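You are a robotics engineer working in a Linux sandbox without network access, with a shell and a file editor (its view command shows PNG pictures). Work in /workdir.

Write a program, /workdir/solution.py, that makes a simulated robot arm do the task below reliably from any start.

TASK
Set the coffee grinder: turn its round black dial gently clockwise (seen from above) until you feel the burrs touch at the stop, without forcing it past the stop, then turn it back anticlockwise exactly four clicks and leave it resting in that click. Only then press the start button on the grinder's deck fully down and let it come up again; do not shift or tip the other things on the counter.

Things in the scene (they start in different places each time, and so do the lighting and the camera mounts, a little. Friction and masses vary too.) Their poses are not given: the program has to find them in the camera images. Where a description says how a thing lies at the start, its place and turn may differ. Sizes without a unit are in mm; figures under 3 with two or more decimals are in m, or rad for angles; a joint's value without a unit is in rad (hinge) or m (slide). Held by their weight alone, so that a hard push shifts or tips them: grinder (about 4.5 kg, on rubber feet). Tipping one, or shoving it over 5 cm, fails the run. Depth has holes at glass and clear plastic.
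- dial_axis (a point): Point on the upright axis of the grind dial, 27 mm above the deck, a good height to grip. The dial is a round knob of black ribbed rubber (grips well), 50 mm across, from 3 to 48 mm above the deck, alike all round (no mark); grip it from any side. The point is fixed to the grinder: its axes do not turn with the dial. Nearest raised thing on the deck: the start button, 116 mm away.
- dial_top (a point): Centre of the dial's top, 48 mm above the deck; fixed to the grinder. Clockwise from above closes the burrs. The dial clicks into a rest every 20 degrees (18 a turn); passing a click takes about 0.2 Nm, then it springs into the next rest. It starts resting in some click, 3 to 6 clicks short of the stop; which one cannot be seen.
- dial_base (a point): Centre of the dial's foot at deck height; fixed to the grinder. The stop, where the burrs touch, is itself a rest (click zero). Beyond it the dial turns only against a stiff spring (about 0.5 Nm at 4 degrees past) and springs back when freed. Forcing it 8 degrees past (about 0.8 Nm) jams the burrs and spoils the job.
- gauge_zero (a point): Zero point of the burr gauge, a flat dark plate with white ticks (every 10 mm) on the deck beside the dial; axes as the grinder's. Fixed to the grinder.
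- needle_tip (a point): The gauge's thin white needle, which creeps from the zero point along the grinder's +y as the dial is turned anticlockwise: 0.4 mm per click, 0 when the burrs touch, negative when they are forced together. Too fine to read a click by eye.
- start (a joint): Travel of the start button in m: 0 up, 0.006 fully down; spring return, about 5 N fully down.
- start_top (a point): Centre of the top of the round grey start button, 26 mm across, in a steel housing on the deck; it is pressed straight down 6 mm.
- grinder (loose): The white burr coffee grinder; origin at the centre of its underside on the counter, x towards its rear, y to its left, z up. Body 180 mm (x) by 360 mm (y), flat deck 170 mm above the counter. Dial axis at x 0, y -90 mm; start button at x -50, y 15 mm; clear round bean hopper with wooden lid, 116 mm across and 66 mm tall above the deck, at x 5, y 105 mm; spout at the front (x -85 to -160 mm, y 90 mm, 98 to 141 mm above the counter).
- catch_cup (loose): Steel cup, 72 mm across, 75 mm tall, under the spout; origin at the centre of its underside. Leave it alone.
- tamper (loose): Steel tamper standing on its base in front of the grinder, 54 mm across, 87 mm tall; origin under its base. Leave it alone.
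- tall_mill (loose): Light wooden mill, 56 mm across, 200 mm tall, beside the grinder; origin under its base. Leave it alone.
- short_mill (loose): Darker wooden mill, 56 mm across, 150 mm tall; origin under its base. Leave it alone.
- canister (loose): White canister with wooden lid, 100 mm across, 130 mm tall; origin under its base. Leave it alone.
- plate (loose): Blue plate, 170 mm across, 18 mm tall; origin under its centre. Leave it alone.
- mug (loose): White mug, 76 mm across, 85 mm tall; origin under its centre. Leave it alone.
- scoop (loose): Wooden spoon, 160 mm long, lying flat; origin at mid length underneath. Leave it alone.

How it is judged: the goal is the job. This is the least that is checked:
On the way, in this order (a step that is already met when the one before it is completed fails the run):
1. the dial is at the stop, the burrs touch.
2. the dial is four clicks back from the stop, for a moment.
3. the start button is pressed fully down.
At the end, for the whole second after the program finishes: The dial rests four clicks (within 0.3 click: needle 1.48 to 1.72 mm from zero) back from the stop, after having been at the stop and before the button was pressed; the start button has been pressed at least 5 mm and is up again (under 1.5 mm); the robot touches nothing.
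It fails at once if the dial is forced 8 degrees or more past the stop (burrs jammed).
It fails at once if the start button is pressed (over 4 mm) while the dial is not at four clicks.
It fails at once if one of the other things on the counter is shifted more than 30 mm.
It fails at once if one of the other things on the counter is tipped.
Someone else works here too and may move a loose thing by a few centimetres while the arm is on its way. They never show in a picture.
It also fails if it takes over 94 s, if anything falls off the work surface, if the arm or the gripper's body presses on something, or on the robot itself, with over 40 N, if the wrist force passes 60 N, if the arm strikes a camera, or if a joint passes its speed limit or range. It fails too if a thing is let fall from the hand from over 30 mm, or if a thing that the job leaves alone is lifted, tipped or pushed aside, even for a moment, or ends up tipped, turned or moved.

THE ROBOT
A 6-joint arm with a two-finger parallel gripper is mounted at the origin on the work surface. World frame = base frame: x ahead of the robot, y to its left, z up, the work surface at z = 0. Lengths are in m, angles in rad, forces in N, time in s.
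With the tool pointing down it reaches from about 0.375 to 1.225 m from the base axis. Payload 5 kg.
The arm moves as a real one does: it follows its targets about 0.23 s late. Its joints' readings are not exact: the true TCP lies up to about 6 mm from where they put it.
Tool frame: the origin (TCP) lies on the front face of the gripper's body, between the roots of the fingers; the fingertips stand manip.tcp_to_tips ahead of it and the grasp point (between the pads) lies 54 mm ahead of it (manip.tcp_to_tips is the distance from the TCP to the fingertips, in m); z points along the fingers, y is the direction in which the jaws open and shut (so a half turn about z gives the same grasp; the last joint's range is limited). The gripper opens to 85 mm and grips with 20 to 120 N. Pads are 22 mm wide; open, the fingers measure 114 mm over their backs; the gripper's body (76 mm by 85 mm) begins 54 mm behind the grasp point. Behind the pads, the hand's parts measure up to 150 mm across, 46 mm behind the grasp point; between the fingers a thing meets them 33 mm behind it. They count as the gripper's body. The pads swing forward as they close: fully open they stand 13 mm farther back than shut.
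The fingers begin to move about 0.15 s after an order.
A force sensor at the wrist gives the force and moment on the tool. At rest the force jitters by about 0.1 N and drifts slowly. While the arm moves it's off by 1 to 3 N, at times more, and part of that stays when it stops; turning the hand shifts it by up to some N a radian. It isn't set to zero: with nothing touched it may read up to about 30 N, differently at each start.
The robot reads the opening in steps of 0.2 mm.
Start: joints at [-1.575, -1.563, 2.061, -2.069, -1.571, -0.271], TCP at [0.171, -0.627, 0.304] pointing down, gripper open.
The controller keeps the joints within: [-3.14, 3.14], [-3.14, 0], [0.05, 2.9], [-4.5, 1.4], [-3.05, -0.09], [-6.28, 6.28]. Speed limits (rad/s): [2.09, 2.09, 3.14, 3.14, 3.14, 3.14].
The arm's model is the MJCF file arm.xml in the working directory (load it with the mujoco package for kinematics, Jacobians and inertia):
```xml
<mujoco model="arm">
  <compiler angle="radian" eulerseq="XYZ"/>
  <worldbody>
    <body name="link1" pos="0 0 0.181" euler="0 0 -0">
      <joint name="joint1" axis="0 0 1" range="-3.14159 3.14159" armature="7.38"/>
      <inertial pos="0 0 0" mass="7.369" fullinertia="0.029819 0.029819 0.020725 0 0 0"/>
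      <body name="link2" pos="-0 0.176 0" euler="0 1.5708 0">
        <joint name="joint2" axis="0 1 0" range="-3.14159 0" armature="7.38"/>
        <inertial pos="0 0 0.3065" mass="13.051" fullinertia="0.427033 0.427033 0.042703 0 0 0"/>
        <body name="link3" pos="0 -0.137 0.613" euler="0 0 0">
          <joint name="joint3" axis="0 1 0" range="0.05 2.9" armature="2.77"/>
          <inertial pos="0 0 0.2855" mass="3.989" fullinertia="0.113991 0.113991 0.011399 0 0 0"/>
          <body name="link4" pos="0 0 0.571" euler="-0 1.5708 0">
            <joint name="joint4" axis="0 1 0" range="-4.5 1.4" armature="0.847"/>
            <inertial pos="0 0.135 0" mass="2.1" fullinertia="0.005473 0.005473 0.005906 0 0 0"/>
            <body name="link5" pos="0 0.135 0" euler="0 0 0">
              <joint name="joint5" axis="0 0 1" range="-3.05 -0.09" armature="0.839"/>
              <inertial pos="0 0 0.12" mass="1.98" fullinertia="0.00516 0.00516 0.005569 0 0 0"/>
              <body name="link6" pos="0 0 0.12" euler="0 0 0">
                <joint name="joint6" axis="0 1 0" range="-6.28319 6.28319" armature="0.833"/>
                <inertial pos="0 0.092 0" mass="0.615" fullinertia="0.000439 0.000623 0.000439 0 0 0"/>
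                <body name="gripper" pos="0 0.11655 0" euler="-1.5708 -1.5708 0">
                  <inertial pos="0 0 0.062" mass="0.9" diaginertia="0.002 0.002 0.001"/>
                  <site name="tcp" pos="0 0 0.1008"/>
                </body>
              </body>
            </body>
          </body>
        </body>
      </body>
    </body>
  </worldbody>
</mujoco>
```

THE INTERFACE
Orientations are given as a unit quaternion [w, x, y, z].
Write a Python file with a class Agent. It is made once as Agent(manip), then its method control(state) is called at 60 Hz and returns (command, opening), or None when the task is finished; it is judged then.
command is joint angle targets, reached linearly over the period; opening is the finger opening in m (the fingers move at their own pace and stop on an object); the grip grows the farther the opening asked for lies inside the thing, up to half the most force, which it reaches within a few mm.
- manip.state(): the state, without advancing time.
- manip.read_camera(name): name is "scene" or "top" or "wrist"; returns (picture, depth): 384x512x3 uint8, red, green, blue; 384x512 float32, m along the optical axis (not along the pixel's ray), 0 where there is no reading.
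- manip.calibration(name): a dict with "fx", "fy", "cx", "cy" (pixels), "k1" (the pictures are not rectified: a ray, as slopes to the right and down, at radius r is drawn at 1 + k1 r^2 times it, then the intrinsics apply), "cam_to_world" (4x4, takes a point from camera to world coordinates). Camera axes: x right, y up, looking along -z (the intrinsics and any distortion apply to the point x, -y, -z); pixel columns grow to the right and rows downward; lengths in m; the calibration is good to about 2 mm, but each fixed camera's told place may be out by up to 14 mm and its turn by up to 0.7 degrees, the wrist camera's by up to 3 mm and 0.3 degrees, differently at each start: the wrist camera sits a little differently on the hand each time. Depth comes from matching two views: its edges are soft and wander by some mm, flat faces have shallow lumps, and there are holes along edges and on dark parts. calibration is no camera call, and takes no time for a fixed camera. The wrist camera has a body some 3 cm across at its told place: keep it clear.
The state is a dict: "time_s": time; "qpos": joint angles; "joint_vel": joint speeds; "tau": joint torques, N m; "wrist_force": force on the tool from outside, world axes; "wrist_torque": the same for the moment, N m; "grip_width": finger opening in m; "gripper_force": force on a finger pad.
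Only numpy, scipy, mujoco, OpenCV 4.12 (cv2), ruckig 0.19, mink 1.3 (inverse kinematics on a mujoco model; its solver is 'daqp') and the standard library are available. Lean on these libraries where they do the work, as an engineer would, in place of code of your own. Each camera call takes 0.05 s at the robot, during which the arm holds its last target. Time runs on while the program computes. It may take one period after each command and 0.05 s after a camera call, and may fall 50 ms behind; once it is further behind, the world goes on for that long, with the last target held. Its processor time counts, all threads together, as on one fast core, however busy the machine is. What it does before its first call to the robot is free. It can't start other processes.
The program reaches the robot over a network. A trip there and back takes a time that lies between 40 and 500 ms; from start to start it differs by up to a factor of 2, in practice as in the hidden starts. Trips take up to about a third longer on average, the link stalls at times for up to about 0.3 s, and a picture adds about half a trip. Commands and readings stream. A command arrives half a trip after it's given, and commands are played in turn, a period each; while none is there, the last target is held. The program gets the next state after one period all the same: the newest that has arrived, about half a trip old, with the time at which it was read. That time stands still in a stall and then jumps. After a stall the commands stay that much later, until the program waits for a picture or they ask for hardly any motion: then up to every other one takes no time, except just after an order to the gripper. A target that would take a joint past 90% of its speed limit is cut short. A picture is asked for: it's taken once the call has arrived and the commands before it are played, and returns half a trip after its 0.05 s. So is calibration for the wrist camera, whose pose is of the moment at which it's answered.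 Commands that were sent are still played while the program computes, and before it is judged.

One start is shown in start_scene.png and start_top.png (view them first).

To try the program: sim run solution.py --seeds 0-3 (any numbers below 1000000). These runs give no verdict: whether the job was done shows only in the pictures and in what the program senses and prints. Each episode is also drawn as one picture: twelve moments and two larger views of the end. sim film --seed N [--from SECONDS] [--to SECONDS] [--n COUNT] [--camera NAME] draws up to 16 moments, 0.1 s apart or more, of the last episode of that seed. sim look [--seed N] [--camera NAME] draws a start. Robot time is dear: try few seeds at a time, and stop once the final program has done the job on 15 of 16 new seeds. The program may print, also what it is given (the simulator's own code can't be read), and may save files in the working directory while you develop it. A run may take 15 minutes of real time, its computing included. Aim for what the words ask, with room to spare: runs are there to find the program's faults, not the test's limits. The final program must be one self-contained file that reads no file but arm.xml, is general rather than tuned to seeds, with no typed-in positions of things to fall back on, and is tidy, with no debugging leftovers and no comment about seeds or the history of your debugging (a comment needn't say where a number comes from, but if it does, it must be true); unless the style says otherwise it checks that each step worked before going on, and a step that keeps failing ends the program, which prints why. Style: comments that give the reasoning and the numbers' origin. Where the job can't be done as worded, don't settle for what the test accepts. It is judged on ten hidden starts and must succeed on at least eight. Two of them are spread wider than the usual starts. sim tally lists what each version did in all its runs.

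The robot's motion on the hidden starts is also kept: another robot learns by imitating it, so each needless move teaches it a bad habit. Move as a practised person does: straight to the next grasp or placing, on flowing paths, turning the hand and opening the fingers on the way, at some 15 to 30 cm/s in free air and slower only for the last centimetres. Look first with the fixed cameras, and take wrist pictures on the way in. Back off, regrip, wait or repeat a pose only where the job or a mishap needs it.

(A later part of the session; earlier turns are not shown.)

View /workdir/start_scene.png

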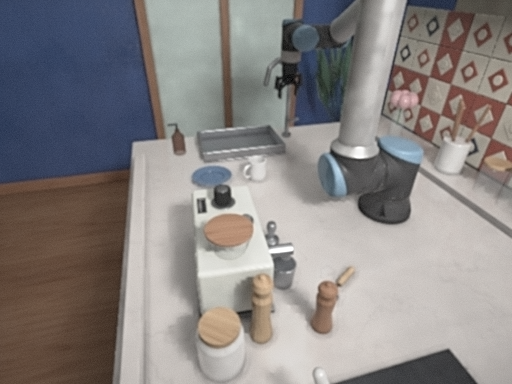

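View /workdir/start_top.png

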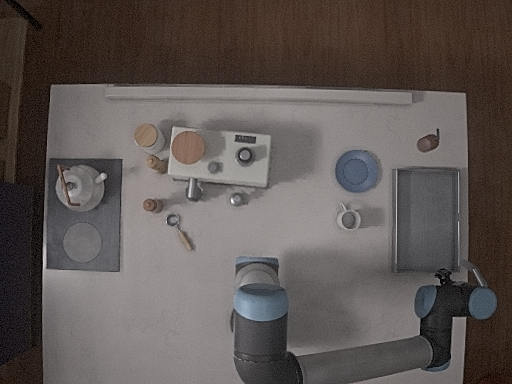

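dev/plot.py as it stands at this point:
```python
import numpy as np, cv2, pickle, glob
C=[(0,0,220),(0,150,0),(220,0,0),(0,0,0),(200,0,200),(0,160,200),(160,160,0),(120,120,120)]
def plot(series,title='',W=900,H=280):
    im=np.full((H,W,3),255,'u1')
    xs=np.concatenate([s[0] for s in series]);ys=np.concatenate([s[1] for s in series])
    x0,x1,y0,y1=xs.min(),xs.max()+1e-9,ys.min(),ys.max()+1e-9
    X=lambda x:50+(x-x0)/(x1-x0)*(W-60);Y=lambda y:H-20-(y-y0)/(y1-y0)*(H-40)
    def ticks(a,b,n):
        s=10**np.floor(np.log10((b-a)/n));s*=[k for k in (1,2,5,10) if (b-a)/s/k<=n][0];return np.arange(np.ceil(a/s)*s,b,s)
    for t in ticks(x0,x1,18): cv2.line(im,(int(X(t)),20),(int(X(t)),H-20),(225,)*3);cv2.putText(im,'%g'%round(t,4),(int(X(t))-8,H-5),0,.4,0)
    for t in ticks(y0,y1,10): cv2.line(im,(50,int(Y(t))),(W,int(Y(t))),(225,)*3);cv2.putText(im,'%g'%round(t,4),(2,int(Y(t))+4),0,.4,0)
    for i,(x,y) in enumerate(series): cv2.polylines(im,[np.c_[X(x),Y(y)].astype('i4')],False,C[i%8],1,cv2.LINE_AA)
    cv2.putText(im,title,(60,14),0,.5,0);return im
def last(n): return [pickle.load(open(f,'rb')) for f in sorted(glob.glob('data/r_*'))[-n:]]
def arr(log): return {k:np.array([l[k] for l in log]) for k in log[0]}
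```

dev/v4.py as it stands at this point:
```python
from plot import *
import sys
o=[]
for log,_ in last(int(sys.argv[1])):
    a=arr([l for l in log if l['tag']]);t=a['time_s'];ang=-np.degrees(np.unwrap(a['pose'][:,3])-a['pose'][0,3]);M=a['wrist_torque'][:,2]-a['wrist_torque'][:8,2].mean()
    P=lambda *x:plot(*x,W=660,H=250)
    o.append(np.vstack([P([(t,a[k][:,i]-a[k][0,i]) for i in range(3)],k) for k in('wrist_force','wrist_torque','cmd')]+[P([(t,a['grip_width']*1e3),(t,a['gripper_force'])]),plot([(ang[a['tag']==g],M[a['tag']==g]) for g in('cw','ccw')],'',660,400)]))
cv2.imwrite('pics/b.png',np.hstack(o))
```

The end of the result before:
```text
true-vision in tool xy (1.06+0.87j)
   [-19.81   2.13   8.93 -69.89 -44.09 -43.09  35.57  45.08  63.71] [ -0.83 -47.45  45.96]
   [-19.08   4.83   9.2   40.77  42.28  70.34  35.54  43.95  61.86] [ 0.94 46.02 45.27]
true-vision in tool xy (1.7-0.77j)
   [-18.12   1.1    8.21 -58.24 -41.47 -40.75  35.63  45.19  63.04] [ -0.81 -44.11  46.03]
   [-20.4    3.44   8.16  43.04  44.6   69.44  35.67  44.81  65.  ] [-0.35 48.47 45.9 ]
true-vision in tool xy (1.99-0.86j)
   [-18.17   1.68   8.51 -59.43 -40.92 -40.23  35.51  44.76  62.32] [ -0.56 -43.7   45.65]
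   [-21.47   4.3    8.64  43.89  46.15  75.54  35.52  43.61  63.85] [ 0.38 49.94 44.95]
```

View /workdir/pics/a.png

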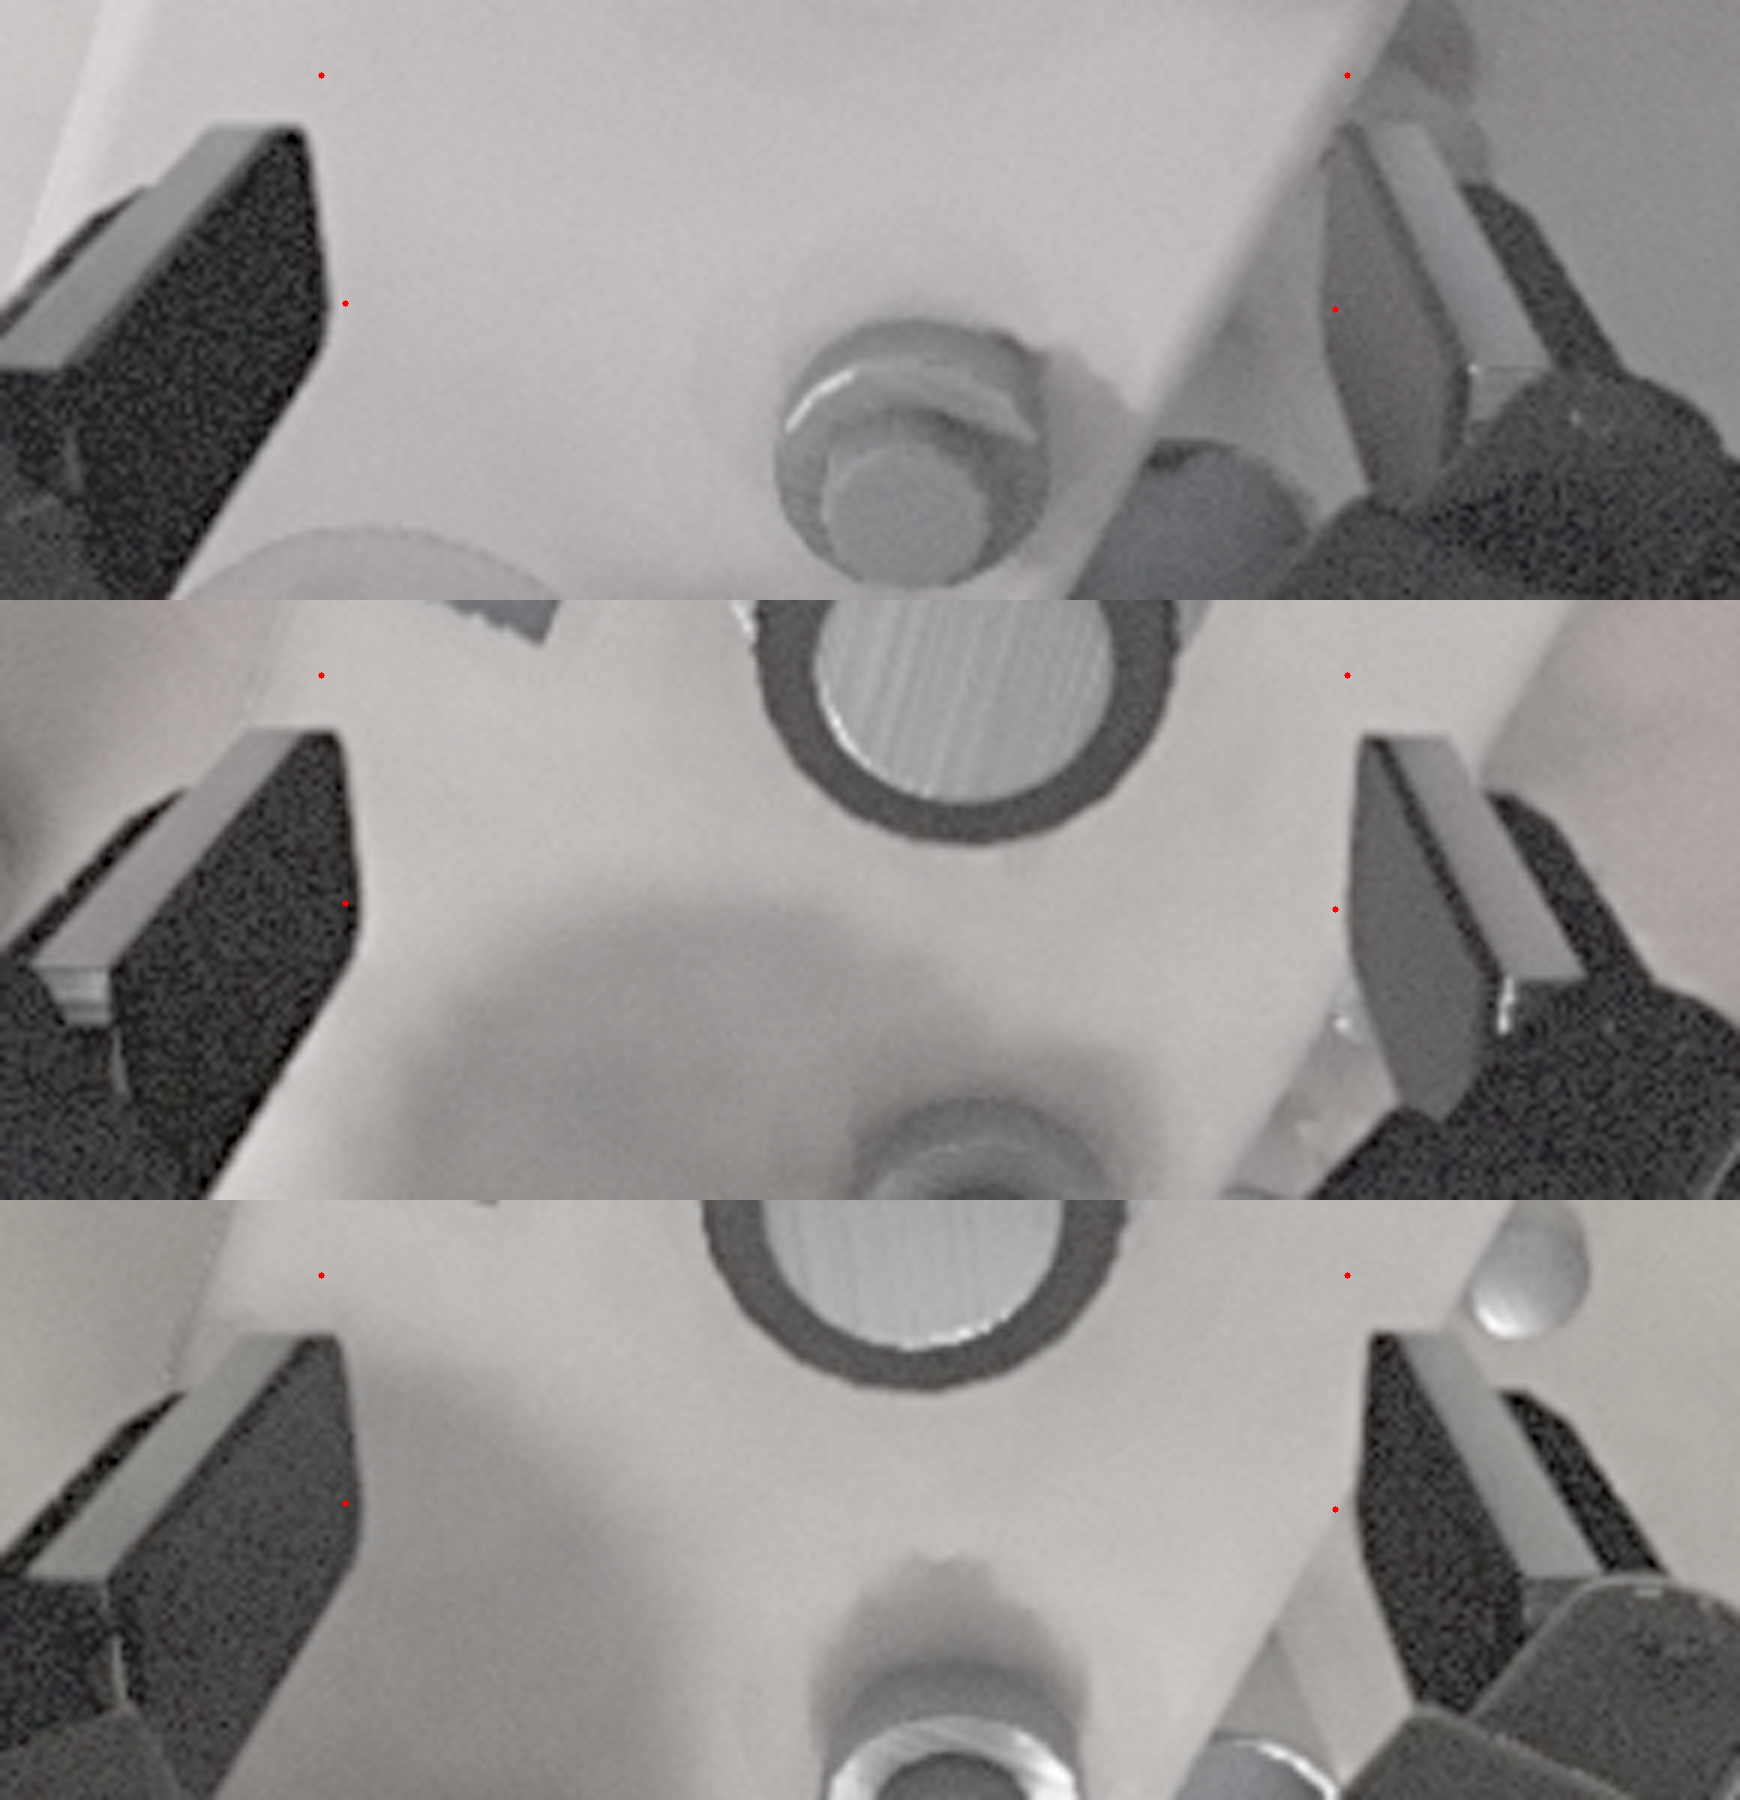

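```bash
cd /workdir; cat > solution.py <<'E'
"""Set the coffee grinder four clicks back from the stop, then press start.

A fixed camera finds the grinder to within a few cm, and a wrist picture on the
way in finds the dial and the button. From there on the job is done by feel.

The tool always points down, so a pose is [x, y, z, yaw] of the TCP, yaw being
the heading of the tool's x axis (the side that carries the wrist camera).
Each step is a generator that updates the target pose and yields once a period.
"""
from collections import deque

import cv2
import mink
import mujoco
import numpy as np
from ruckig import InputParameter, OutputParameter, Ruckig, Trajectory
from scipy.interpolate import BPoly

DT = 1 / 60
DEG = np.pi / 180
UP = np.array([0.0, 0.0, 1.0, 0.0])

# The grinder, from the task's description: places in its own frame, heights
# above its deck.
DECK_Z = 0.170
DIAL_XY, DIAL_RADIUS, DIAL_HEIGHT = np.array([0.0, -0.090]), 0.025, 0.048
LID_XY, LID_RADIUS, LID_HEIGHT = np.array([0.005, 0.105]), 0.058, 0.066
BUTTON_XY, BUTTON_RADIUS = np.array([-0.050, 0.015]), 0.013
BUTTON_HEIGHT = 0.0217  # not described; measured with the wrist camera
BUTTON_TRAVEL, BUTTON_FORCE = 0.006, 5.0
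GRIP_HEIGHT = 0.027
CLICK = 20 * DEG
FEWEST_CLICKS, MOST_CLICKS, CLICKS_BACK = 3, 6, 4
# Measured with the wrist sensor: a click's torque is a sawtooth that climbs
# steeply from this far before a rest to this far after it, then sinks slowly.
CLICK_FLANK = 2.3 * DEG

# The gripper, from the robot's description.
FULL_OPENING, GRASP_DEPTH, PAD_WIDTH = 0.085, 0.054, 0.022

# Hand yaws relative to the grinder. For gripping, the wrist camera sees the
# button beside the fingers instead of behind the palm, and the jaws close
# along the grinder's long side, the way it is hardest to tip. For pressing,
# the wide knuckles lie about square to the line from the button to the hopper
# (59 degrees), with the camera on the far side from the hopper.
GRIP_YAW, PRESS_YAW = -160 * DEG, -130 * DEG
ATTEMPTS = 3


class StepFailed(Exception):
    """A step did not work and the job cannot safely go on."""


def heading(vector):
    return np.arctan2(vector[1], vector[0])


def nearest(angle, reference, period=2 * np.pi):
    """The angle, shifted by whole periods to lie closest to the reference."""
    return angle + period * np.round((reference - angle) / period)


# ---------------------------------------------------------------- seeing

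def pixel_rays(calibration):
    """Each pixel's ray in camera axes, scaled to unit depth."""
    rows, columns = np.indices((384, 512), dtype=np.float32)
    right = (columns - calibration["cx"]) / calibration["fx"]
    down = (rows - calibration["cy"]) / calibration["fy"]
    drawn, scale = right**2 + down**2, 1.0
    for _ in range(6):  # undo the distortion by fixed-point iteration
        scale = 1 + calibration["k1"] * drawn / scale**2
    return np.dstack([right / scale, -down / scale, -np.ones_like(right)])


def point_image(rays, depth, camera):
    """Each pixel's point, through the 4x4 camera pose; NaN at depth holes."""
    depth = np.where(depth > 0, depth, np.float32("nan"))
    return cv2.transform(rays * depth[..., None], camera[:3])


def heights_above(points, level, slack):
    """Heights above the main flat face within slack of z = level, or None."""
    face = points[::4, ::4]
    face = face[np.abs(face[..., 2] - level) < slack]
    for tolerance in slack / np.array([2, 4, 8, 8]):
        if len(face) < 100:
            return None
        basis = np.c_[face[:, :2], np.ones(len(face))]
        plane = np.linalg.lstsq(basis, face[:, 2], rcond=None)[0]
        face = face[np.abs(basis @ plane - face[:, 2]) < tolerance]
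    return points[..., 2] - plane[0] * points[..., 0] - plane[1] * points[..., 1] - plane[2]


def find_grinder(points):
    """Rough dial xy and grinder yaw from a fixed camera's points, or None.

    Only shape is used, so the lighting does not matter: the dial is a disc at
    its height with deck all round, the lid a disc at the right distance from it.
    """
    # Measuring from the counter itself removes the camera's height and tilt error.
    heights = heights_above(points, 0.0, 0.05)
    if heights is None:
        return None
    keep = (heights > -0.03) & (heights < 0.3) & (np.hypot(points[..., 0], points[..., 1]) < 1.25)
    xy, heights = points[keep][:, :2], heights[keep] - DECK_Z
    cell = 0.005
    index = np.rint((xy - xy.min(0)) / cell).astype(int)
    shape = index.max(0) + 1
    index = np.ravel_multi_index(index.T, shape)
    cell_xy = xy.min(0) + cell * np.indices(shape).reshape(2, -1).T

    def at(height):
        return np.abs(heights - height) < 0.015

    def share(height, inner, outer):
        """Per cell, the share of the points in a ring round it at that height."""
        reach = int(outer / cell)
        radius = cell * np.hypot(*np.mgrid[-reach:reach + 1, -reach:reach + 1])
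        ring = np.float32((radius >= inner) & (radius <= outer))
        hits, total = (
            cv2.filter2D(np.float32(np.bincount(index, weights, shape.prod())).reshape(shape), -1, ring)
            for weights in (at(height), None))
        return (hits / np.maximum(total, ring.sum())).ravel()

    def centre(score, height, radius):
        if score.max() < 0.5:  # a dial or lid in plain view scores over 0.7
            return None
        near = np.linalg.norm(xy - cell_xy[score.argmax()], axis=1) < radius + 0.012
        return xy[near & at(height)].mean(0)

    dial = centre(share(DIAL_HEIGHT, 0, 0.02) * share(0, 0.04, 0.075), DIAL_HEIGHT, DIAL_RADIUS)
    if dial is None:
        return None
    misfit = np.linalg.norm(cell_xy - dial, axis=1) - np.linalg.norm(LID_XY - DIAL_XY)
    lid = centre(share(LID_HEIGHT, 0, LID_RADIUS) * (np.abs(misfit) < 0.025), LID_HEIGHT, LID_RADIUS)
    if lid is None:
        return None
    return dial, heading(lid - dial) - heading(LID_XY - DIAL_XY)


def find_discs(points, heights, height, radius):
    """Centres (xyz) of the flat round tops of about that height and radius."""
    if heights is None:
        return []
    on_top = np.abs(heights - height) < 0.003
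    kernel = cv2.getStructuringElement(cv2.MORPH_ELLIPSE, (7, 7))
    mask = cv2.morphologyEx(np.uint8(on_top), cv2.MORPH_CLOSE, kernel)  # depth holes
    mask = cv2.morphologyEx(mask, cv2.MORPH_OPEN, kernel)  # slices of taller things
    # Where the hand cuts across a disc, the outline is not the disc's rim.
    hidden = cv2.dilate(np.uint8(heights > height + 0.01), kernel, iterations=2) > 0
    centres = []
    for outline in cv2.findContours(mask, cv2.RETR_EXTERNAL, cv2.CHAIN_APPROX_NONE)[0]:
        pixels = outline[:, 0, 1], outline[:, 0, 0]
        rim = points[pixels][on_top[pixels] & ~hidden[pixels]].astype(float)
        if len(rim) < 20 or hidden[pixels].mean() > 0.45:
            continue
        basis = np.c_[2 * rim[:, :2], np.ones(len(rim))]
        centre = np.linalg.lstsq(basis, (rim[:, :2]**2).sum(1), rcond=None)[0][:2]
        radii = np.linalg.norm(rim[:, :2] - centre, axis=1) / radius
        if 0.7 < radii.mean() < 1.2 and radii.std() < 0.15:
            inside = cv2.drawContours(np.zeros_like(mask), [outline], 0, 1, cv2.FILLED) > 0
            centres.append(np.r_[centre, np.median(points[inside & on_top][:, 2])])
    return centres


def pad_offset(points):
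    """How far the open pads seem off their true place, from tool-frame points.

    That is the wrist camera's mounting error, which would otherwise make the
    grip eccentric and crank the grinder sideways as the hand turns.
    """
    pads = points[(points[..., 2] > 0.035) & (points[..., 2] < 0.055)]
    pads = pads[(np.abs(pads[:, 0]) < 0.018) & (np.abs(np.abs(pads[:, 1]) - FULL_OPENING / 2) < 0.012)]
    sides = pads[pads[:, 1] < 0], pads[pads[:, 1] > 0]
    if min(map(len, sides)) < 100:
        return np.zeros(3)
    # The camera sees each pad's inner face (most points) and its +x edge.
    x = np.mean([np.percentile(side[:, 0], 95) for side in sides]) - PAD_WIDTH / 2
    y = np.mean([np.median(side[:, 1]) for side in sides])
    return np.array([x, y, 0.0])


# ---------------------------------------------------------------- feeling

class Clicks:
    """The clicks' sawtooth, fitted to (angle, torque) samples of a one-way turn.

    Turning the hand shifts the sensor's zero by up to 0.25 Nm a radian
    (measured in free air), so no fixed threshold tells the stop from a click.
    The fit therefore takes a short stretch of angles and includes a drift.
    """

    def __init__(self, samples, low, high):
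        angles = np.linspace(low, high, 120)
        torques = np.interp(angles, *np.array(sorted(samples)).T)
        phases = np.linspace(-CLICK / 2, CLICK / 2, 101)
        fits = [np.linalg.lstsq(self.basis(angles, phase), torques, rcond=None) for phase in phases]
        best = np.argmin([fit[1][0] for fit in fits])
        self.phase, self.weights = phases[best], fits[best][0]
        if self.weights[0] < 0.07:  # a third of a click's 0.2 Nm
            raise StepFailed("no clicks are felt, so the dial is not turning with the hand")

    @staticmethod
    def basis(angles, phase):
        tooth = np.interp(angles - phase, [-CLICK_FLANK, CLICK_FLANK], [-1, 1], period=CLICK)
        return np.stack([tooth, np.ones_like(angles), angles], axis=1)

    def rest_near(self, angle):
        return nearest(self.phase, angle, CLICK)

    def excess(self, samples):
        """Mean torque of the samples beyond what an ordinary click explains."""
        angles, torques = np.array(samples).T
        return np.mean(torques - self.basis(angles, self.phase) @ self.weights)


# ---------------------------------------------------------------- moving

class Arm:
    """Conversion between joint angles and tool-down poses."""

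    def __init__(self):
        model = mujoco.MjModel.from_xml_path("arm.xml")
        self.sensed = mink.Configuration(model)
        self.commanded = mink.Configuration(model)
        self.task = mink.FrameTask("tcp", "site", position_cost=1.0, orientation_cost=1.0)

    def tool_to_world(self, joints):
        self.sensed.update(joints)
        return self.sensed.get_transform_frame_to_world("tcp", "site").as_matrix()

    def joints_for(self, pose):
        rotation = mink.SO3.from_z_radians(pose[3]) @ mink.SO3.from_x_radians(np.pi)
        self.task.set_target(mink.SE3.from_rotation_and_translation(rotation, pose[:3]))
        for _ in range(2):  # enough, as it starts from the last period's answer
            velocity = mink.solve_ik(self.commanded, [self.task], DT, "daqp", damping=1e-9)
            self.commanded.integrate_inplace(velocity, DT)
        return self.commanded.q


def motion_limits(speed, acceleration):
    """Ruckig input for one coordinate from rest at 0; acceleration builds in 0.15 s."""
    motion = InputParameter(1)
    motion.current_position = [0.0]
    motion.max_velocity = [speed]
    motion.max_acceleration = [acceleration]
    motion.max_jerk = [acceleration / 0.15]
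    return motion


def flowing_path(poses, speed, acceleration=0.6, end_speed=0.0):
    """A pose for each period along the Bezier curve with these control poses."""
    curve = BPoly(np.array(poses)[:, None, :], [0, 1])
    knots = np.linspace(0, 1, 200)
    # A radian of yaw counts as 0.1 m of path, which also caps the turning rate.
    steps = np.diff(curve(knots), axis=0) * [1, 1, 1, 0.1]
    lengths = np.r_[0, np.cumsum(np.linalg.norm(steps, axis=1))]
    motion, timing = motion_limits(speed, acceleration), Trajectory(1)
    motion.target_position, motion.target_velocity = [lengths[-1]], [end_speed]
    Ruckig(1).calculate(motion, timing)
    covered = [timing.at_time(t)[0][0] for t in np.arange(DT, timing.duration + DT, DT)]
    return curve(np.interp(covered, lengths, knots))


class Twist:
    """A smooth turn of the hand whose goal may change on the way.

    Its angles count clockwise from the yaw at which the dial was gripped.
    """

    def __init__(self, yaw):
        self.zero = yaw
        self.motion = motion_limits(40 * DEG, 150 * DEG)
        self.planner, self.output = Ruckig(1, DT), OutputParameter(1)

    def next_yaw(self, goal):
        self.motion.target_position = [goal]
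        self.planner.update(self.motion, self.output)
        self.output.pass_to_input(self.motion)
        return self.zero - self.output.new_position[0]

    def angle(self, pose):
        return self.zero - pose[3]


# ---------------------------------------------------------------- the job

class Agent:
    def __init__(self, manip):
        self.manip = manip
        self.arm = Arm()
        self.state = manip.state()
        tool = self.arm.tool_to_world(self.state["qpos"])
        self.arm.commanded.update(self.state["qpos"])
        self.target = np.r_[tool[:3, 3], heading(tool[:, 0])]  # as commanded
        self.pose = self.target.copy()  # as last reported
        self.opening = FULL_OPENING
        # Asking for the camera's mount once saves a trip at every picture.
        wrist = manip.calibration("wrist")
        self.wrist_rays = pixel_rays(wrist)
        self.wrist_to_tool = np.linalg.inv(tool) @ wrist["cam_to_world"]
        self.forces = deque(maxlen=8)
        self.force_zero = np.zeros(3)
        self.lag = None  # s from a command to the report of its effect
        self.steps = self.job()

    def control(self, state):
        self.sense(state)
        try:
            next(self.steps)
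        except StopIteration:
            return None
        return self.arm.joints_for(self.target), self.opening

    def job(self):
        try:
            yield from self.approach()
            dial, button = yield from self.reach_round_dial()
            yield from self.grip_dial()
            twist = Twist(self.target[3])
            stop = yield from self.turn_to_stop(twist)
            yield from self.turn_back(twist, stop)
            yield from self.let_go()
            yield from self.cross_to_button(dial, button)
            yield from self.press(button)
            yield from self.leave(button)
            print("Done: the dial is four clicks back from the stop and start was pressed.")
        except StepFailed as reason:
            print(f"Giving up: {reason}.")
            yield from self.withdraw()

    # Senses

    def sense(self, state):
        self.state = state
        tool = self.arm.tool_to_world(state["qpos"])
        self.pose = np.r_[tool[:3, 3], nearest(heading(tool[:, 0]), self.target[3])]
        self.forces.append(state["wrist_force"])

    def tare(self):
        self.force_zero = np.mean(self.forces, axis=0)

    def force(self):
        return np.mean(list(self.forces)[-3:], axis=0) - self.force_zero

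    def wrist_view(self, calibrate=False):
        """World points and their heights above the deck; the arm must be still."""
        _, depth = self.manip.read_camera("wrist")
        if calibrate:
            self.wrist_to_tool[:3, 3] -= pad_offset(point_image(self.wrist_rays, depth, self.wrist_to_tool))
        tool = self.arm.tool_to_world(self.manip.state()["qpos"])
        points = point_image(self.wrist_rays, depth, tool @ self.wrist_to_tool)
        return points, heights_above(points, DECK_Z, 0.016)

    # Moves

    def travel(self, *poses, speed=0.28):
        for self.target in flowing_path([self.target, *poses], speed):
            yield

    def periods_until(self, done, seconds, complaint):
        """Yield once a period until done() holds; fail if it takes too long."""
        for _ in range(round(seconds / DT)):
            if done():
                return
            yield
        raise StepFailed(complaint)

    def arrive(self):
        """Wait for the lagging arm; it does the last 2 mm while the report travels."""
        yield from self.periods_until(lambda: np.linalg.norm((self.pose - self.target)[:3]) < 0.002,
                                      3, "the arm does not reach its target")

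    def give_way(self):
        """Let the hand drift with the force on it, so it stays centred on the dial.

        The grip measures about 15 N/mm. Shedding half the load per lag is quick
        and still stable. The first 1.5 N may be sensor error and is ignored.
        """
        force = self.force()
        size = np.linalg.norm(force)
        if size > 1.5:
            self.target[:3] += force * (1 - 1.5 / size) / 15e3 * 0.5 * DT / self.lag

    def turn(self, twist, goal, done, samples):
        """Turn towards goal until done(angle), adding (angle, torque) to samples."""
        for _ in self.periods_until(lambda: done(twist.angle(self.pose)), 8, "the dial does not turn"):
            if np.linalg.norm(self.force()) > 35:  # near the grinder's weight
                raise StepFailed("the hand is pushing the grinder")
            self.target[3] = twist.next_yaw(goal)
            self.give_way()
            yield
            sample = twist.angle(self.pose), self.state["wrist_torque"][2]
            if sample not in samples[-1:]:  # a stalled link repeats the state
                samples.append(sample)

    # Steps

    def approach(self):
        """Go to where the open fingertips are 5 cm above the dial."""
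        for name in ("top", "scene") * ATTEMPTS:
            calibration = self.manip.calibration(name)
            _, depth = self.manip.read_camera(name)
            found = find_grinder(point_image(pixel_rays(calibration), depth, calibration["cam_to_world"]))
            if found:
                break
        else:
            raise StepFailed("neither fixed camera shows the grinder")
        dial, yaw = found
        # Of the two ways round, take the one that leaves joint 6 mid-range.
        hover = np.r_[dial, DECK_Z + DIAL_HEIGHT + 0.11, nearest(yaw + GRIP_YAW, self.target[3])]
        # A straight line from above leads away from the tap beside the start,
        # which a swing of the base would sweep. The height is gained early.
        midway = (self.target + hover) / 2
        midway[2] = hover[2] + 0.02
        lags = []
        for pose in flowing_path([self.target, midway, hover], 0.30):
            step, behind = (np.linalg.norm((pose - other)[:3]) for other in (self.target, self.pose))
            lags.append(DT * behind / max(step, 1e-6))
            self.target = pose
            yield
        # The arm's 0.23 s plus a network trip of 0.04 to 0.5 s.
        self.lag = np.clip(np.median(lags), 0.27, 0.9)

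    def locate_controls(self):
        """Top centres of the dial and the button, from above the dial."""
        span = np.linalg.norm(BUTTON_XY - DIAL_XY)
        for _ in range(ATTEMPTS):
            yield from self.arrive()
            view = self.wrist_view(calibrate=True)
            dials = find_discs(*view, DIAL_HEIGHT, DIAL_RADIUS)
            for button in find_discs(*view, BUTTON_HEIGHT, BUTTON_RADIUS):
                for dial in dials:
                    if abs(np.linalg.norm((button - dial)[:2]) - span) < 0.01:
                        return dial, button
            # The grinder may have been moved: centre on it and widen the view.
            better = self.target + 0.04 * UP
            if dials:
                better[:2] = dials[0][:2]
            yield from self.travel(better)
        raise StepFailed("the wrist camera does not show the dial and the button")

    def reach_round_dial(self):
        """Lower the open fingers round the dial; return the dial and the button."""
        for _ in range(ATTEMPTS):
            dial, button = yield from self.locate_controls()
            grip = np.r_[dial[:2], dial[2] - DIAL_HEIGHT + GRIP_HEIGHT + GRASP_DEPTH, self.target[3]]
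            self.tare()
            # The curve is upright before the fingertips pass the dial's top.
            for self.target in flowing_path([self.target, grip + 0.07 * UP, grip + 0.05 * UP, grip], 0.15, 0.4):
                yield
                if np.linalg.norm(self.force()) > 12:  # well over the sensor's error in motion
                    self.target = self.pose.copy()
                    break
            else:
                # Someone may have moved the grinder since the last picture.
                yield from self.arrive()
                for seen in find_discs(*self.wrist_view(), DIAL_HEIGHT, DIAL_RADIUS):
                    if np.linalg.norm((seen - dial)[:2]) < 0.004:
                        return dial, button
            yield from self.travel(np.r_[self.target[:2], grip[2] + 0.08, grip[3]])
        raise StepFailed("the fingers cannot be got round the dial")

    def grip_dial(self):
        """Close briskly to just short of the dial, then softly onto it."""
        self.opening = 2 * DIAL_RADIUS + 0.006
        yield from self.periods_until(lambda: self.state["grip_width"] < 0.075, 2, "the fingers do not close")
        self.tare()
        firm = 2 * DIAL_RADIUS - 0.006  # far enough inside the dial for the full 60 N

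        def settled():
            return self.opening <= firm and self.state["gripper_force"] > 30 and np.linalg.norm(self.force()) < 6

        for _ in self.periods_until(settled, 8, "the fingers get no firm hold of the dial"):
            # If one pad lands first, let the hand centre itself before closing further.
            if np.linalg.norm(self.force()[:2]) < 4:
                self.opening = max(firm, self.opening - 0.015 * DT)
            self.give_way()
            yield
        if abs(self.state["grip_width"] - 2 * DIAL_RADIUS) > 0.004:
            raise StepFailed("what the fingers hold is not as wide as the dial")

    def turn_to_stop(self, twist):
        """Turn clockwise until the burrs touch; return the stop's angle.

        With the lag, a steady turn would be well past the stop before it is
        felt. But the stop is one of the rests, so the hand is only ever sent a
        little past the next rest, and goes on if that felt like a plain click.
        """
        samples = []
        # The first two rests cannot be the stop. They show, on the move, where
        # the rests lie, as closing the fingers can turn the dial a little.
        rest = FEWEST_CLICKS * CLICK
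        yield from self.turn(twist, rest - CLICK / 2, lambda angle: angle > 1.4 * CLICK, samples)
        clicks = Clicks(samples, 2 * DEG, 1.4 * CLICK)
        for count in range(FEWEST_CLICKS, MOST_CLICKS + 1):
            rest = clicks.rest_near(rest)
            # The stop's spring adds about 0.075 Nm a degree (0.5 Nm at 4, 0.8 at 8),
            # so 0.16 Nm or more when the first try is judged, against 0.01 Nm of
            # noise. The second try is only for a doubtful reading.
            for past in (2.8 * DEG, 4 * DEG):
                yield from self.turn(twist, rest + past, lambda angle: angle > rest + past - 0.4 * DEG, samples)
                clicks = Clicks(samples, rest - 1.5 * CLICK, rest - DEG)
                excess = clicks.excess(samples[-4:])
                if excess > 0.11:
                    print(f"The burrs touch after {count} clicks ({excess:.2f} Nm more than a click).")
                    return clicks.rest_near(rest)
                if excess < 0.06:
                    break
            rest += CLICK
        raise StepFailed(f"no stop is felt within {MOST_CLICKS} clicks")

    def turn_back(self, twist, stop):
        """Turn four clicks anticlockwise in one sweep and check the landing."""
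        goal, samples = stop - CLICKS_BACK * CLICK, []
        yield from self.turn(twist, goal, lambda angle: angle < goal + 0.5 * DEG, samples)
        # Had the grip slipped, the rests would have moved relative to the hand.
        for low in (goal + 2 * CLICK, goal):
            if abs(Clicks(samples, low + DEG, low + 2 * CLICK - DEG).rest_near(low) - low) > 3 * DEG:
                raise StepFailed("the dial slipped on the way back, so its setting is unknown")

    def let_go(self):
        self.opening = 2 * DIAL_RADIUS + 0.02
        yield from self.periods_until(lambda: self.state["grip_width"] > 2 * DIAL_RADIUS + 0.002,
                                      3, "the fingers do not open")

    def cross_to_button(self, dial, button):
        """Hop off the dial to just above the button, shutting the fingers on the way."""
        yaw = heading(button - dial) - heading(BUTTON_XY - DIAL_XY) + PRESS_YAW
        end = np.r_[button, nearest(yaw, self.target[3])] + (self.manip.tcp_to_tips + 0.008) * UP
        start = self.target
        # Doubled control poses make the curve leave and land upright.
        path = [start, start + 0.06 * UP, start + 0.08 * UP, end + 0.05 * UP, end + 0.03 * UP, end]
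        for self.target in flowing_path(path, 0.2, 0.5, end_speed=0.004 / self.lag):
            # Judged on the reported pose, since the fingers react sooner than the arm.
            if self.pose[2] - self.manip.tcp_to_tips > dial[2] - 0.005:
                self.opening = 0.0
            yield
        yield from self.periods_until(lambda: self.state["grip_width"] < 0.004, 3, "the fingers do not shut")

    def press(self, button):
        """Push the button until it bottoms out."""
        touch = button[2] + self.manip.tcp_to_tips
        push = 0.0
        for _ in self.periods_until(lambda: push > 1.7 * BUTTON_FORCE, 12, "the button does not bottom out"):
            depth = touch - self.pose[2]
            if depth < -0.005:
                self.tare()
            if depth > BUTTON_TRAVEL + 0.006:
                raise StepFailed("the fingers have missed the button")
            push = self.force()[2]
            lead = 0.0004 + 0.0036 * np.clip(1 - push / (0.8 * BUTTON_FORCE), 0, 1)
            self.target[2] -= np.clip(self.target[2] - (self.pose[2] - lead), 0.0003 * DT, 0.004 / self.lag * DT)
            yield
        if depth < BUTTON_TRAVEL - 0.004:
            raise StepFailed("the button is blocked before the end of its travel")
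        print(f"The button bottoms out {1e3 * depth:.1f} mm below where its top was seen.")

    def leave(self, button):
        """Lift off the button and see that it has come up again."""
        yield from self.travel(self.target + 0.05 * UP, speed=0.15)
        yield from self.arrive()
        points, heights = self.wrist_view()
        on_button = np.linalg.norm(points[..., :2] - button[:2], axis=-1) < BUTTON_RADIUS
        if heights is None or np.sum(np.abs(heights[on_button] - BUTTON_HEIGHT) < 0.0015) < 50:
            raise StepFailed("the button is not seen to have come up")

    def withdraw(self):
        """After a failure, free whatever the hand is touching."""
        if self.state["gripper_force"] > 1 and self.opening > 0:
            self.opening = FULL_OPENING
            for _ in range(round(0.6 / DT)):
                yield
        clear = DECK_Z + DIAL_HEIGHT + self.manip.tcp_to_tips + 0.01
        if self.target[2] < clear:
            yield from self.travel(self.target + (clear - self.target[2]) * UP, speed=0.15)
E
cat > dev/wrap.py <<'E'

import pickle,time
np.set_printoptions(suppress=True,precision=1,linewidth=200)
_fd,_po,_fg,_ex,_A=find_discs,pad_offset,find_grinder,Clicks.excess,Agent
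def find_discs(*a):
    r=_fd(*a);print('discs',a[2],np.array(r).ravel()*1e3);return r
def pad_offset(p):
    r=_po(p);print('pad',r*1e3);return r
def find_grinder(p):
    r=_fg(p);print('fixed',r and (r[0]*1e3,round(r[1]/DEG,1)));return r
def ex(s,x):
    r=_ex(s,x);print('at %.1f phase %.1f amp %.3f excess %.3f'%(x[-1][0]/DEG,s.phase/DEG,s.weights[0],r));return r
Clicks.excess=ex
class Spy:
    def __init__(s,m): s.m=m;s.pics=[]
    def __getattr__(s,k): return getattr(s.m,k)
    def read_camera(s,n):
        r=s.m.read_camera(n);s.pics.append((*r,n,s.m.state()));return r
class Agent(_A):
    def __init__(s,m): super().__init__(Spy(m));s.log=[]
    def control(s,st):
        r=super().control(st)
        g=s.steps.gi_yieldfrom
        s.log.append(dict(st,cmd=s.target.copy(),pose=s.pose.copy(),open=s.opening,F=s.force(),tag=g.__name__ if g else ''))
        if r is None:
            f='data/r_%d.pkl'%time.time_ns();pickle.dump((s.log,s.manip.pics),open(f,'wb'))
            T={}
            for l in s.log:T.setdefault(l['tag'],round(l['time_s'],1))
            print(f,'lag %.2f'%s.lag,list(T.values()))
        return r
E
cat > dev/v4.py <<'E'
from plot import *
import sys
o=[]
for log,_ in last(int(sys.argv[1]))[:3]:
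    a=arr([l for l in log if l['tag'] in('grip_dial','turn_to_stop','turn_back','let_go')]);t=a['time_s'];ang=-np.degrees(a['pose'][:,3]-a['pose'][0,3]);M=a['wrist_torque'][:,2]-a['wrist_torque'][:8,2].mean()
    P=lambda *x:plot(*x,W=660,H=230)
    b=arr([l for l in log if l['tag'] in('press','leave')]);b={k:v[b['pose'][:,2]<b['cmd'][0,2]+.003] for k,v in b.items()};u=b['time_s']
    o.append(np.vstack([P([(t,a[k][:,i]-a[k][0,i]) for i in range(3)],k) for k in('wrist_force','cmd')]+[P([(t,a['grip_width']*1e3),(t,a['gripper_force']),(t,ang),(t,-np.degrees(a['cmd'][:,3]-a['cmd'][0,3]))]),P([(ang,M)]),P([(u,b['pose'][:,2]*1e3),(u,np.minimum(b['cmd'][:,2],.276)*1e3)]),P([(b['pose'][:,2]*1e3,b['F'][:,i]) for i in range(3)])]))
cv2.imwrite('pics/b.png',np.hstack(o))
E
cat solution.py dev/wrap.py > dev/s.py; sim run dev/s.py --seeds 0-2; python dev/v4.py 3
```

View /workdir/pics/b.png

```text
seed 0: ran (25.93 s, 0.05 s of it while the program computed)
  peaks (forces smoothed over 0.04 s; joint_speed as a share of its limit): {'wrist_N': 10.78, 'joint_speed': 0.42}
  printed:
    fixed (array([591.4, -60.2], dtype=float32), np.float64(-17.3))
    pad [-2.5  1.9  0. ]
    discs 0.048 [585.4 -58.1 217.3]
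    discs 0.0217 [567.8  56.4 191. ]
    discs 0.048 [584.9 -58.7 216.7]
    at 62.3 phase 0.2 amp 0.214 excess -0.031
    at 82.6 phase 0.6 amp 0.208 excess -0.001
    at 103.1 phase 0.4 amp 0.207 excess 0.009
    at 122.9 phase 0.2 amp 0.207 excess 0.226
    The burrs touch after 6 clicks (0.23 Nm more than a click).
    The button bottoms out 7.0 mm below where its top was seen.
    Done: the dial is four clicks back from the stop and start was pressed.
    data/r_1799188707469063540.pkl lag 0.36 [0.0, 3.3, 5.2, 7.1, 13.5, 16.3, 16.6, 18.3, 23.2, 24.3]
seed 1: ran (22.66 s, 0.05 s of it while the program computed)
  peaks (forces smoothed over 0.04 s; joint_speed as a share of its limit): {'wrist_N': 10.73, 'joint_speed': 0.37}
  printed:
    fixed (array([ 546.2, -135.5], dtype=float32), np.float64(14.1))
    pad [-2.  -1.1  0. ]
    discs 0.048 [ 558.5 -156.3  217.1]
    discs 0.0217 [485.5 -66.9 191.5]
    discs 0.048 [ 558.5 -157.3  216.6]
    at 61.8 phase -0.2 amp 0.221 excess -0.055
    at 82.2 phase 0.0 amp 0.208 excess -0.010
    at 102.4 phase 0.0 amp 0.210 excess 0.173
    The burrs touch after 5 clicks (0.17 Nm more than a click).
    The button bottoms out 7.3 mm below where its top was seen.
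    Done: the dial is four clicks back from the stop and start was pressed.
    data/r_1799188702712086011.pkl lag 0.30 [0.0, 3.0, 4.8, 6.3, 11.2, 14.0, 14.2, 15.8, 20.2, 21.2]
seed 2: ran (23.79 s)
  peaks (forces smoothed over 0.04 s; joint_speed as a share of its limit): {'wrist_N': 11.19, 'joint_speed': 0.4}
  printed:
    fixed (array([507.9,  61.5], dtype=float32), np.float64(4.0))
    pad [-3.   1.4  0. ]
    discs 0.048 [497.4  64.2 216.7]
    discs 0.0217 [438.9 164.3 191.4]
    discs 0.048 [497.5  63.2 215.8]
    at 62.3 phase 0.0 amp 0.216 excess -0.052
    at 82.4 phase 0.4 amp 0.206 excess -0.014
    at 102.8 phase 0.4 amp 0.211 excess 0.216
    The burrs touch after 5 clicks (0.22 Nm more than a click).
    The button bottoms out 7.1 mm below where its top was seen.
    Done: the dial is four clicks back from the stop and start was pressed.
    data/r_1799188704532955920.pkl lag 0.30 [0.0, 3.6, 5.4, 7.4, 12.3, 15.1, 15.4, 17.0, 21.3, 22.3]
seed 0 drawn, picture: /workdir/pics/film_17_0.png
seed 1 drawn, picture: /workdir/pics/film_17_1.png
seed 2 drawn, picture: /workdir/pics/film_17_2.png
3 run
```

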